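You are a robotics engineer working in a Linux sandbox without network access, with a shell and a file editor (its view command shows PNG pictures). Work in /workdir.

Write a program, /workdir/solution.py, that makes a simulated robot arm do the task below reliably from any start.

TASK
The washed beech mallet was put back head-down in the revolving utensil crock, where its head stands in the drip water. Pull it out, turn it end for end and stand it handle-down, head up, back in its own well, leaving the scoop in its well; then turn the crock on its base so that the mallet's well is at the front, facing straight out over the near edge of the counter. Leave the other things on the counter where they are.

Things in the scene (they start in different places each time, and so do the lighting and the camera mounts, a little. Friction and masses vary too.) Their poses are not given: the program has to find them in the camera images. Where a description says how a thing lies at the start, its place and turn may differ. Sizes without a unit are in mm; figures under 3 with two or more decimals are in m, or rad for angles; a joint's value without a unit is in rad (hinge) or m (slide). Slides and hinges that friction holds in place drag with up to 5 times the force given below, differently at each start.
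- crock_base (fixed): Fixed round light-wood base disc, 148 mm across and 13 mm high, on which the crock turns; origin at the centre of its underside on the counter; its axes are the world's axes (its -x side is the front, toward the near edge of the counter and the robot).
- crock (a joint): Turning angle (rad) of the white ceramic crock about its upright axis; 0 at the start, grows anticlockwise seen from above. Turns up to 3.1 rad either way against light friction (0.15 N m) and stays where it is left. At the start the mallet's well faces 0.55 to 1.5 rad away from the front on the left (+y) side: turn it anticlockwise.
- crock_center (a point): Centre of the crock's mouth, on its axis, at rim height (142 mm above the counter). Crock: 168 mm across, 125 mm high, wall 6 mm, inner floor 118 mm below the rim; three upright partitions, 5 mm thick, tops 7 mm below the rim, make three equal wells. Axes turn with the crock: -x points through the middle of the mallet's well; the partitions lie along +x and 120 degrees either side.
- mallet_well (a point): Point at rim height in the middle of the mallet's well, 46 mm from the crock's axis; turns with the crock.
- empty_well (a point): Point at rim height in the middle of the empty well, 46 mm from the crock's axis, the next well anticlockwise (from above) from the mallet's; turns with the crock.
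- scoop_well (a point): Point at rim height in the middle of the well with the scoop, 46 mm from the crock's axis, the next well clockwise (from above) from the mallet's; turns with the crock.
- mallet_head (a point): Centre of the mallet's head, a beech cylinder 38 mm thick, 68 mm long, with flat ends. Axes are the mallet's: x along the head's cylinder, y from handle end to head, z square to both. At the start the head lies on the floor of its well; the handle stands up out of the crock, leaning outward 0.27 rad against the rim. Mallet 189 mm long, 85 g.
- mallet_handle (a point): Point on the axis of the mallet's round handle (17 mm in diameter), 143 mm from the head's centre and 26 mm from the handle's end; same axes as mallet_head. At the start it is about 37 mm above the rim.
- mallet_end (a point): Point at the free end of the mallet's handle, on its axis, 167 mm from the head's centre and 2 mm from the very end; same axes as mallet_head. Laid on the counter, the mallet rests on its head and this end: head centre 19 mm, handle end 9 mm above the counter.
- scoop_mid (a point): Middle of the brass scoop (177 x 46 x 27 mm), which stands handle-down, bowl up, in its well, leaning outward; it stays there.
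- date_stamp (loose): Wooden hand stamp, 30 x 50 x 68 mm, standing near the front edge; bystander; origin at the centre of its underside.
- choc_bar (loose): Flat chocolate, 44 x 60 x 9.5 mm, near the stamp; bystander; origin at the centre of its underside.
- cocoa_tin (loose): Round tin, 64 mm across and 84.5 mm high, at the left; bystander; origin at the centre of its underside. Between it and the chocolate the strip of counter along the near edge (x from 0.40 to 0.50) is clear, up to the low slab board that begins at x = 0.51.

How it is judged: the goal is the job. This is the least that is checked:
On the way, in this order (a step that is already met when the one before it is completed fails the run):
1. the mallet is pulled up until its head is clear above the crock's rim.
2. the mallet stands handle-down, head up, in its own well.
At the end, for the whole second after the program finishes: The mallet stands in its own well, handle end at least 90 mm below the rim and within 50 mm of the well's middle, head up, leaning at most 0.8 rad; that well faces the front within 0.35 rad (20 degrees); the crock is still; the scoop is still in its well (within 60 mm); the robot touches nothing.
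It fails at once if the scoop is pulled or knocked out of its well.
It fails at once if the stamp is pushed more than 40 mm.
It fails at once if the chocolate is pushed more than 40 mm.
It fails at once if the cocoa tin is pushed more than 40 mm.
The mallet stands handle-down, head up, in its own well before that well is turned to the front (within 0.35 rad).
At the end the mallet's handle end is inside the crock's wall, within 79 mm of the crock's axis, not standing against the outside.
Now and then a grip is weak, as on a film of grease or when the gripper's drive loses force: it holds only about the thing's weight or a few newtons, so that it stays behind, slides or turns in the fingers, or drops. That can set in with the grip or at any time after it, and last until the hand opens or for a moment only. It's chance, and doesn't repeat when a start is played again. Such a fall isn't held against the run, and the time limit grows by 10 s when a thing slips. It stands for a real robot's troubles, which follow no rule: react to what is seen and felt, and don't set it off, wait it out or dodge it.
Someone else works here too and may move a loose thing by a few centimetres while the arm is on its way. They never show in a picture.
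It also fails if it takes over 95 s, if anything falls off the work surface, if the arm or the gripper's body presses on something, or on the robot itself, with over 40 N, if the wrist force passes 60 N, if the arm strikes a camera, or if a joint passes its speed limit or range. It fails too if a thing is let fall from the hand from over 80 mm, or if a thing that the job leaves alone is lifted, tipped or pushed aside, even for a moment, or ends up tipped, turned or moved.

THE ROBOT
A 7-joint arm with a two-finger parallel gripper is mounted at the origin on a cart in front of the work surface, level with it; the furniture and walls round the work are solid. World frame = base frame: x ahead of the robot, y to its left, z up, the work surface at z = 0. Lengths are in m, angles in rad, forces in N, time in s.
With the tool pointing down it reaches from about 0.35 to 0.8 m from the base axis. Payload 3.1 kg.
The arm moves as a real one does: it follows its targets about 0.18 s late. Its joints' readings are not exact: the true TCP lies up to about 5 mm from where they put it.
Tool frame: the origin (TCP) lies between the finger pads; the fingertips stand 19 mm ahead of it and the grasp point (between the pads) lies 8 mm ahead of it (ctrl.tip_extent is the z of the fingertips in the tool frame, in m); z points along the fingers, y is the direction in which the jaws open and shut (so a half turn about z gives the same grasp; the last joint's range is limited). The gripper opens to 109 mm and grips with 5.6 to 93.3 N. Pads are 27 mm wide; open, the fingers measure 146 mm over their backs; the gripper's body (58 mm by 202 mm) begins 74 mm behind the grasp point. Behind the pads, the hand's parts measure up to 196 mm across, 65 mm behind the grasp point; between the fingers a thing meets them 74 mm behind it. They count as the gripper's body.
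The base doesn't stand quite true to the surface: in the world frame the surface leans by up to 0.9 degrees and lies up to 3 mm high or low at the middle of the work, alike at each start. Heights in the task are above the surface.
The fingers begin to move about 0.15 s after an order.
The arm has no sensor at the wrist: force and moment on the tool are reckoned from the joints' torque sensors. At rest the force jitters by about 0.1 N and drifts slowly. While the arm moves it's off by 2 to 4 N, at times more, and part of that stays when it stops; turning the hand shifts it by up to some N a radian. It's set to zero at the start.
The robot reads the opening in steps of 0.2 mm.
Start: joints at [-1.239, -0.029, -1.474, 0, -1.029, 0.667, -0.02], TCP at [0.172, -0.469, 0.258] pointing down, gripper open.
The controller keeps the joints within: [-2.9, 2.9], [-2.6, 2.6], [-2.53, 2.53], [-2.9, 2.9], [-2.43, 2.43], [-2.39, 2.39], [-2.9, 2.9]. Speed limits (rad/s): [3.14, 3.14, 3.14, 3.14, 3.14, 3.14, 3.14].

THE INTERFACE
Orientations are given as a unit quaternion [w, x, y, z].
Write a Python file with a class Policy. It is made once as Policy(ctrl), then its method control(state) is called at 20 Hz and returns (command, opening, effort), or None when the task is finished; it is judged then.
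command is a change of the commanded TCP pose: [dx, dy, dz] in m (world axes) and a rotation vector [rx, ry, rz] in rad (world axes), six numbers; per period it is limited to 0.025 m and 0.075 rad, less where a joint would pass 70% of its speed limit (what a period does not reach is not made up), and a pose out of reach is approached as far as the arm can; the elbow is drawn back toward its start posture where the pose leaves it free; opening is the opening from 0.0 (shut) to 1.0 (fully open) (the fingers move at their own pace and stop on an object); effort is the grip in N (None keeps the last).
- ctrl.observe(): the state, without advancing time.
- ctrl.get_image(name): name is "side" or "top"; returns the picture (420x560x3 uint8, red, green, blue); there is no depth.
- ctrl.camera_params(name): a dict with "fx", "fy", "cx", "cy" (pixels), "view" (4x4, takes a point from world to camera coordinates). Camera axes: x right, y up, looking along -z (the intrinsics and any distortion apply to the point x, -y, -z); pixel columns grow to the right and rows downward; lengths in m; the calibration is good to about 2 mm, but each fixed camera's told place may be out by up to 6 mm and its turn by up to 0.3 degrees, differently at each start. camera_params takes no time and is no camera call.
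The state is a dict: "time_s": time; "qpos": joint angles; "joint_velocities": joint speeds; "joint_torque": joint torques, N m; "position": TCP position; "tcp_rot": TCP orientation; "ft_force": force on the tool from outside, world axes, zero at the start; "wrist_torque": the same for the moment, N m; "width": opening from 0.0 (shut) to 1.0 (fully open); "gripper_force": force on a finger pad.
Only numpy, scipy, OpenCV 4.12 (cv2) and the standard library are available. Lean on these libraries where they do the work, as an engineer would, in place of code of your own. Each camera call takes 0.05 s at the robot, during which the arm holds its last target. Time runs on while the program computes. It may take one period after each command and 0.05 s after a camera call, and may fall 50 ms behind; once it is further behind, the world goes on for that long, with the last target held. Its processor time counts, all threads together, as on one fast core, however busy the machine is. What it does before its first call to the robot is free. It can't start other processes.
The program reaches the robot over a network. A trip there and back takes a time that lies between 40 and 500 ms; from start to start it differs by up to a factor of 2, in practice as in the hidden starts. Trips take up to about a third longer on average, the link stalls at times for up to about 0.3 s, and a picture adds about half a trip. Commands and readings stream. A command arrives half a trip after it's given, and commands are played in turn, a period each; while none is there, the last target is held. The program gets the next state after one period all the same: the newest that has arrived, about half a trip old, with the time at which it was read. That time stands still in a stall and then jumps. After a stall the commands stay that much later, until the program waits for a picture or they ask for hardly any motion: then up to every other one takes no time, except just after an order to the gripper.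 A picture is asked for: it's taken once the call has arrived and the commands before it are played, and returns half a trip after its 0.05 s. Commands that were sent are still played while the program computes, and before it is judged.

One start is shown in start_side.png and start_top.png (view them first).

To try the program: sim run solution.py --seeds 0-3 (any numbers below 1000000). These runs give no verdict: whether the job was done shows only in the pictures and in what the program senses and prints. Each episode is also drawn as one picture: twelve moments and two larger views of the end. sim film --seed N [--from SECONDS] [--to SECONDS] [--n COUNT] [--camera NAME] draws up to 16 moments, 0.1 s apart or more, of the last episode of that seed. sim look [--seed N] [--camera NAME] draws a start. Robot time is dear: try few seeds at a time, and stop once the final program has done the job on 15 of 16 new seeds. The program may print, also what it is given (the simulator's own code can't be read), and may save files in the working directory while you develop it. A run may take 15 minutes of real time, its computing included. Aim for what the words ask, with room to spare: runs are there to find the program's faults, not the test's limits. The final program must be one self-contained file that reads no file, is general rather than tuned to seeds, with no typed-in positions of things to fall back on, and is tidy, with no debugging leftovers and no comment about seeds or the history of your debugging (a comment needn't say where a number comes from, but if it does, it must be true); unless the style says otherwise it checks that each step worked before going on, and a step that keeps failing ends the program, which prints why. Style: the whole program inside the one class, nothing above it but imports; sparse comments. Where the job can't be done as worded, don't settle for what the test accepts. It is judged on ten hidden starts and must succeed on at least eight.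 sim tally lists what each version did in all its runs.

View /workdir/start_side.png

View /workdir/start_top.png

```bash
cd /workdir; ls -la; sim --help; sim run --help; sim look --help; sim film --help; nproc; python3 -V
```

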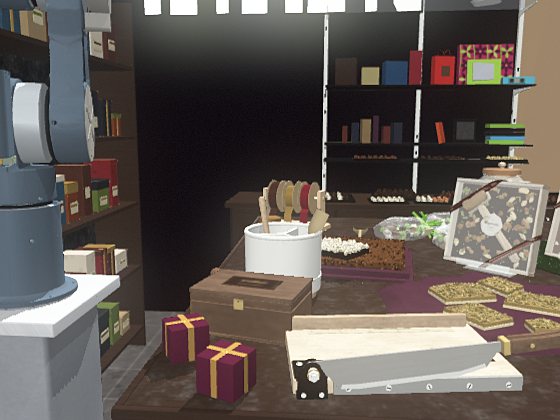

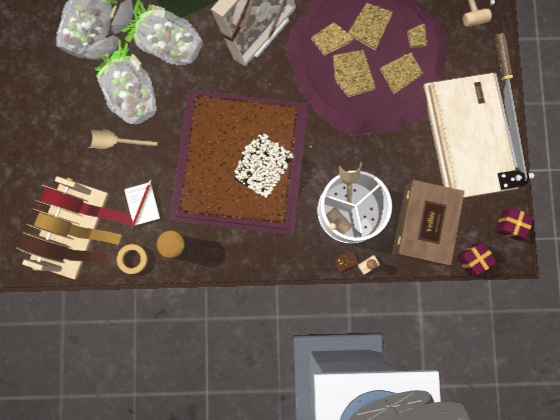

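```text
total 740
drwxr-xr-x  3 agent agent   4096 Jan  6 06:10 .
drwxr-xr-x 23 root  root    4096 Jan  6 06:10 ..
drwxr-xr-x  2 agent agent   4096 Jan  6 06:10 pics
-rw-r--r--  1 agent agent 354060 Jan  1  1970 start_side.png
-rw-r--r--  1 agent agent 388076 Jan  1  1970 start_top.png
usage: sim [-h] {run,look,film,tally} ...

positional arguments:
  {run,look,film,tally}

options:
  -h, --help            show this help message and exit
usage: sim run [-h] [--seeds SEEDS] [--film] program

positional arguments:
  program

options:
  -h, --help     show this help message and exit
  --seeds SEEDS
  --film
usage: sim look [-h] [--seed SEED] [--camera CAMERA]

options:
  -h, --help       show this help message and exit
  --seed SEED
  --camera CAMERA
usage: sim film [-h] [--seed SEED] [--from START] [--to STOP] [--n N]
                [--camera CAMERA]

options:
  -h, --help       show this help message and exit
  --seed SEED
  --from START
  --to STOP
  --n N
  --camera CAMERA
4
Python 3.13.15
```

```bash
cd /workdir; mkdir -p data; cat > grab.py <<'E'
import numpy as np, cv2, pickle, time, os
class Policy:
    def __init__(s, ctrl):
        s.c=ctrl
        print([a for a in dir(ctrl) if not a.startswith('_')], ctrl.tip_extent)
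        d={n:(ctrl.get_image(n),ctrl.camera_params(n)) for n in('top','side')}
        st=ctrl.observe()
        d['st']=st
        k=len(os.listdir('data'))
        pickle.dump(d,open('data/s%d_%d.pkl'%(k,int(d['top'][0].sum())),'wb'))
        print(k,d['top'][1],d['side'][1],st)
    def control(s,st): return None
E
time sim run grab.py --seeds 0-1; sim look --seed 2; ls pics data; sim tally
```

```text
seed 0: ran (1.7 s)
  peaks (forces smoothed over 0.04 s; joint_speed as a share of its limit): {'wrist_N': 0.07, 'joint_speed': 0.0}
  printed:
    ['IKError', 'camera_params', 'get_image', 'observe', 'tip_extent'] 0.019
    1 {'fx': 549.881029920566, 'fy': 549.881029920566, 'cx': 273.04836498523866, 'cy': 211.38520370974982, 'view': array([[ 0.00260554, -0.99989401,  0.01432444,  0.27271176],
           [ 0.99031271,  0.00456873,  0.1387799 , -0.58614095],
           [-0.13883064,  0.01382408,  0.99021965, -1.37442026],
           [ 0.        ,  0.        ,  0.        ,  1.        ]])} {'fx': 519.4280190765966, 'fy': 519.4280190765966, 'cx': 281.6552383730304, 'cy': 209.17640910705362, 'view': array([[ 0.99823351,  0.05642125, -0.01861449, -0.56399689],
           [ 0.00817603,  0.17987309,  0.98365585, -0.18910856],
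           [ 0.05884734, -0.98207042,  0.17909405, -1.11950987],
           [ 0.        ,  0.        ,  0.        ,  1.        ]])} {'time_s': 0.35, 'qpos': array([-1.23903223e+00, -2.16396694e-02, -1.47451280e+00,  1.38220444e-03,
           -1.03177207e+00,  6.67191863e-01, -2.00004528e-02]), 'joint_velocities': array([ 5.21746344e-04, -3.36427844e-04,  6.90191482e-05, -2.11728777e-04,
           -2.78761705e-04,  2.66595615e-04,  1.22219465e-04]), 'joint_torque': array([  0.32108446, -50.02635586,  52.71658732,  -2.50756014,
             3.42606029,   0.12899529,   0.10230467]), 'position': array([ 0.17222933, -0.46726867,  0.25347301]), 'tcp_rot': array([-0.00373651,  0.5723934 ,  0.81996286,  0.00357011]), 'ft_force': array([-0.08373651, -0.49152516,  0.09174545]), 'wrist_torque': array([-0.09704931,  0.02809107,  0.02883524]), 'gripper_force': 0.0, 'width': 1.0001097092704334}
seed 1: ran (1.67 s)
  peaks (forces smoothed over 0.04 s; joint_speed as a share of its limit): {'wrist_N': 0.07, 'joint_speed': 0.0}
  printed:
    ['IKError', 'camera_params', 'get_image', 'observe', 'tip_extent'] 0.019
    0 {'fx': 549.881029920566, 'fy': 549.881029920566, 'cx': 273.04836498523866, 'cy': 211.38520370974982, 'view': array([[-0.01924933, -0.99967486,  0.01672219,  0.26702589],
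           [ 0.99324602, -0.01720614,  0.11474443, -0.54578046],
           [-0.1144194 ,  0.018818  ,  0.99325429, -1.38524783],
           [ 0.        ,  0.        ,  0.        ,  1.        ]])} {'fx': 519.4280190765966, 'fy': 519.4280190765966, 'cx': 281.6552383730304, 'cy': 209.17640910705362, 'view': array([[ 0.99741363,  0.07143649, -0.00792971, -0.56961202],
           [-0.00744018,  0.2123505 ,  0.97716524, -0.16692676],
           [ 0.07148913, -0.97457893,  0.21233278, -1.13327034],
           [ 0.        ,  0.        ,  0.        ,  1.        ]])} {'time_s': 0.3333, 'qpos': array([-1.23902621e+00, -2.16355648e-02, -1.47451102e+00,  1.38527303e-03,
           -1.03177321e+00,  6.67183567e-01, -1.99961426e-02]), 'joint_velocities': array([-2.00758070e-04, -2.79939589e-04,  2.72913357e-04, -2.64716344e-04,
           -1.11873708e-03, -2.77385648e-04,  1.72588149e-05]), 'joint_torque': array([ 2.26597194e-01, -4.99552078e+01,  5.29754295e+01, -2.54022402e+00,
            3.66219989e+00, -1.17324649e-01,  2.70146097e-02]), 'position': array([ 0.17223437, -0.46726969,  0.25347172]), 'tcp_rot': array([-0.00373368,  0.57239255,  0.81996347,  0.0035699 ]), 'ft_force': array([-0.05390032,  0.1621039 ,  0.01528163]), 'wrist_torque': array([0.01153583, 0.00011835, 0.00670321]), 'gripper_force': 0.0, 'width': 1.0001097092704334}
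2 run
picture: /workdir/pics/look_1.png
data:
s0_63024472.pkl
s1_65373725.pkl

pics:
look_1.png
version 1, grab.py: 2 runs, on seeds 0-1; peak wrist force 0 N, highest fall 0 mm, largest shift of a thing to be left alone 0 mm
The program as it stands hasn't run.

real	0m18.587s
user	0m0.073s
sys	0m0.038s
```

View /workdir/pics/look_1.png

```bash
cd /workdir; mv data/s1_* data/a0.pkl; mv data/s0_* data/a1.pkl; sed -i '/print/d' grab.py; for s in 2 3 4 5 6 7 8 9 10 11; do sim run grab.py --seeds $s >/dev/null; mv data/s*_* data/a$s.pkl; done; ls data
cat > mont.py <<'E'
import pickle,numpy as np,cv2
def proj(c,p):
    q=c['view']@np.r_[p,1]; return np.array([c['cx']+c['fx']*q[0]/-q[2],c['cy']-c['fy']*q[1]/-q[2]])
for n in('top','side'):
    T=[]
    for s in range(12):
        d=pickle.load(open(f'data/a{s}.pkl','rb')); im,c=d[n]
        if s<3: print(n,np.linalg.inv(c['view'])[:3,3])
        u,v=proj(c,[.53,-.05 if n=='top' else -.08,.12]).astype(int)
        if n=='top': u,v=proj(c,[.53,.05,.12]).astype(int)
        T.append(cv2.resize(im[v-70:v+70,u-80:u+80],None,fx=3,fy=3,interpolation=cv2.INTER_CUBIC))
    cv2.imwrite(f'm_{n}.png',np.vstack([np.hstack(T[i:i+4]) for i in(0,4,8)])[...,::-1])
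E
python3 mont.py
```

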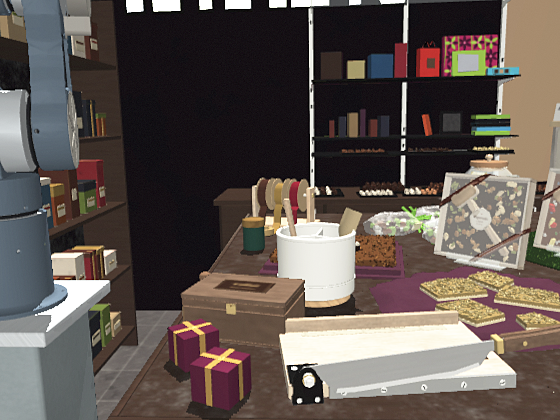

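```text
a0.pkl
a1.pkl
a10.pkl
a11.pkl
a2.pkl
a3.pkl
a4.pkl
a5.pkl
a6.pkl
a7.pkl
a8.pkl
a9.pkl
top [0.38894064 0.29436087 1.43841609]
top [0.38873512 0.2836159  1.43406336]
top [0.37488768 0.27644685 1.46296578]
side [ 0.63042693 -1.03360057  0.37601678]
side [ 0.64791334 -1.02832334  0.39922861]
side [ 0.65301254 -1.03343594  0.39439927]
```

View /workdir/m_top.png

View /workdir/m_side.png

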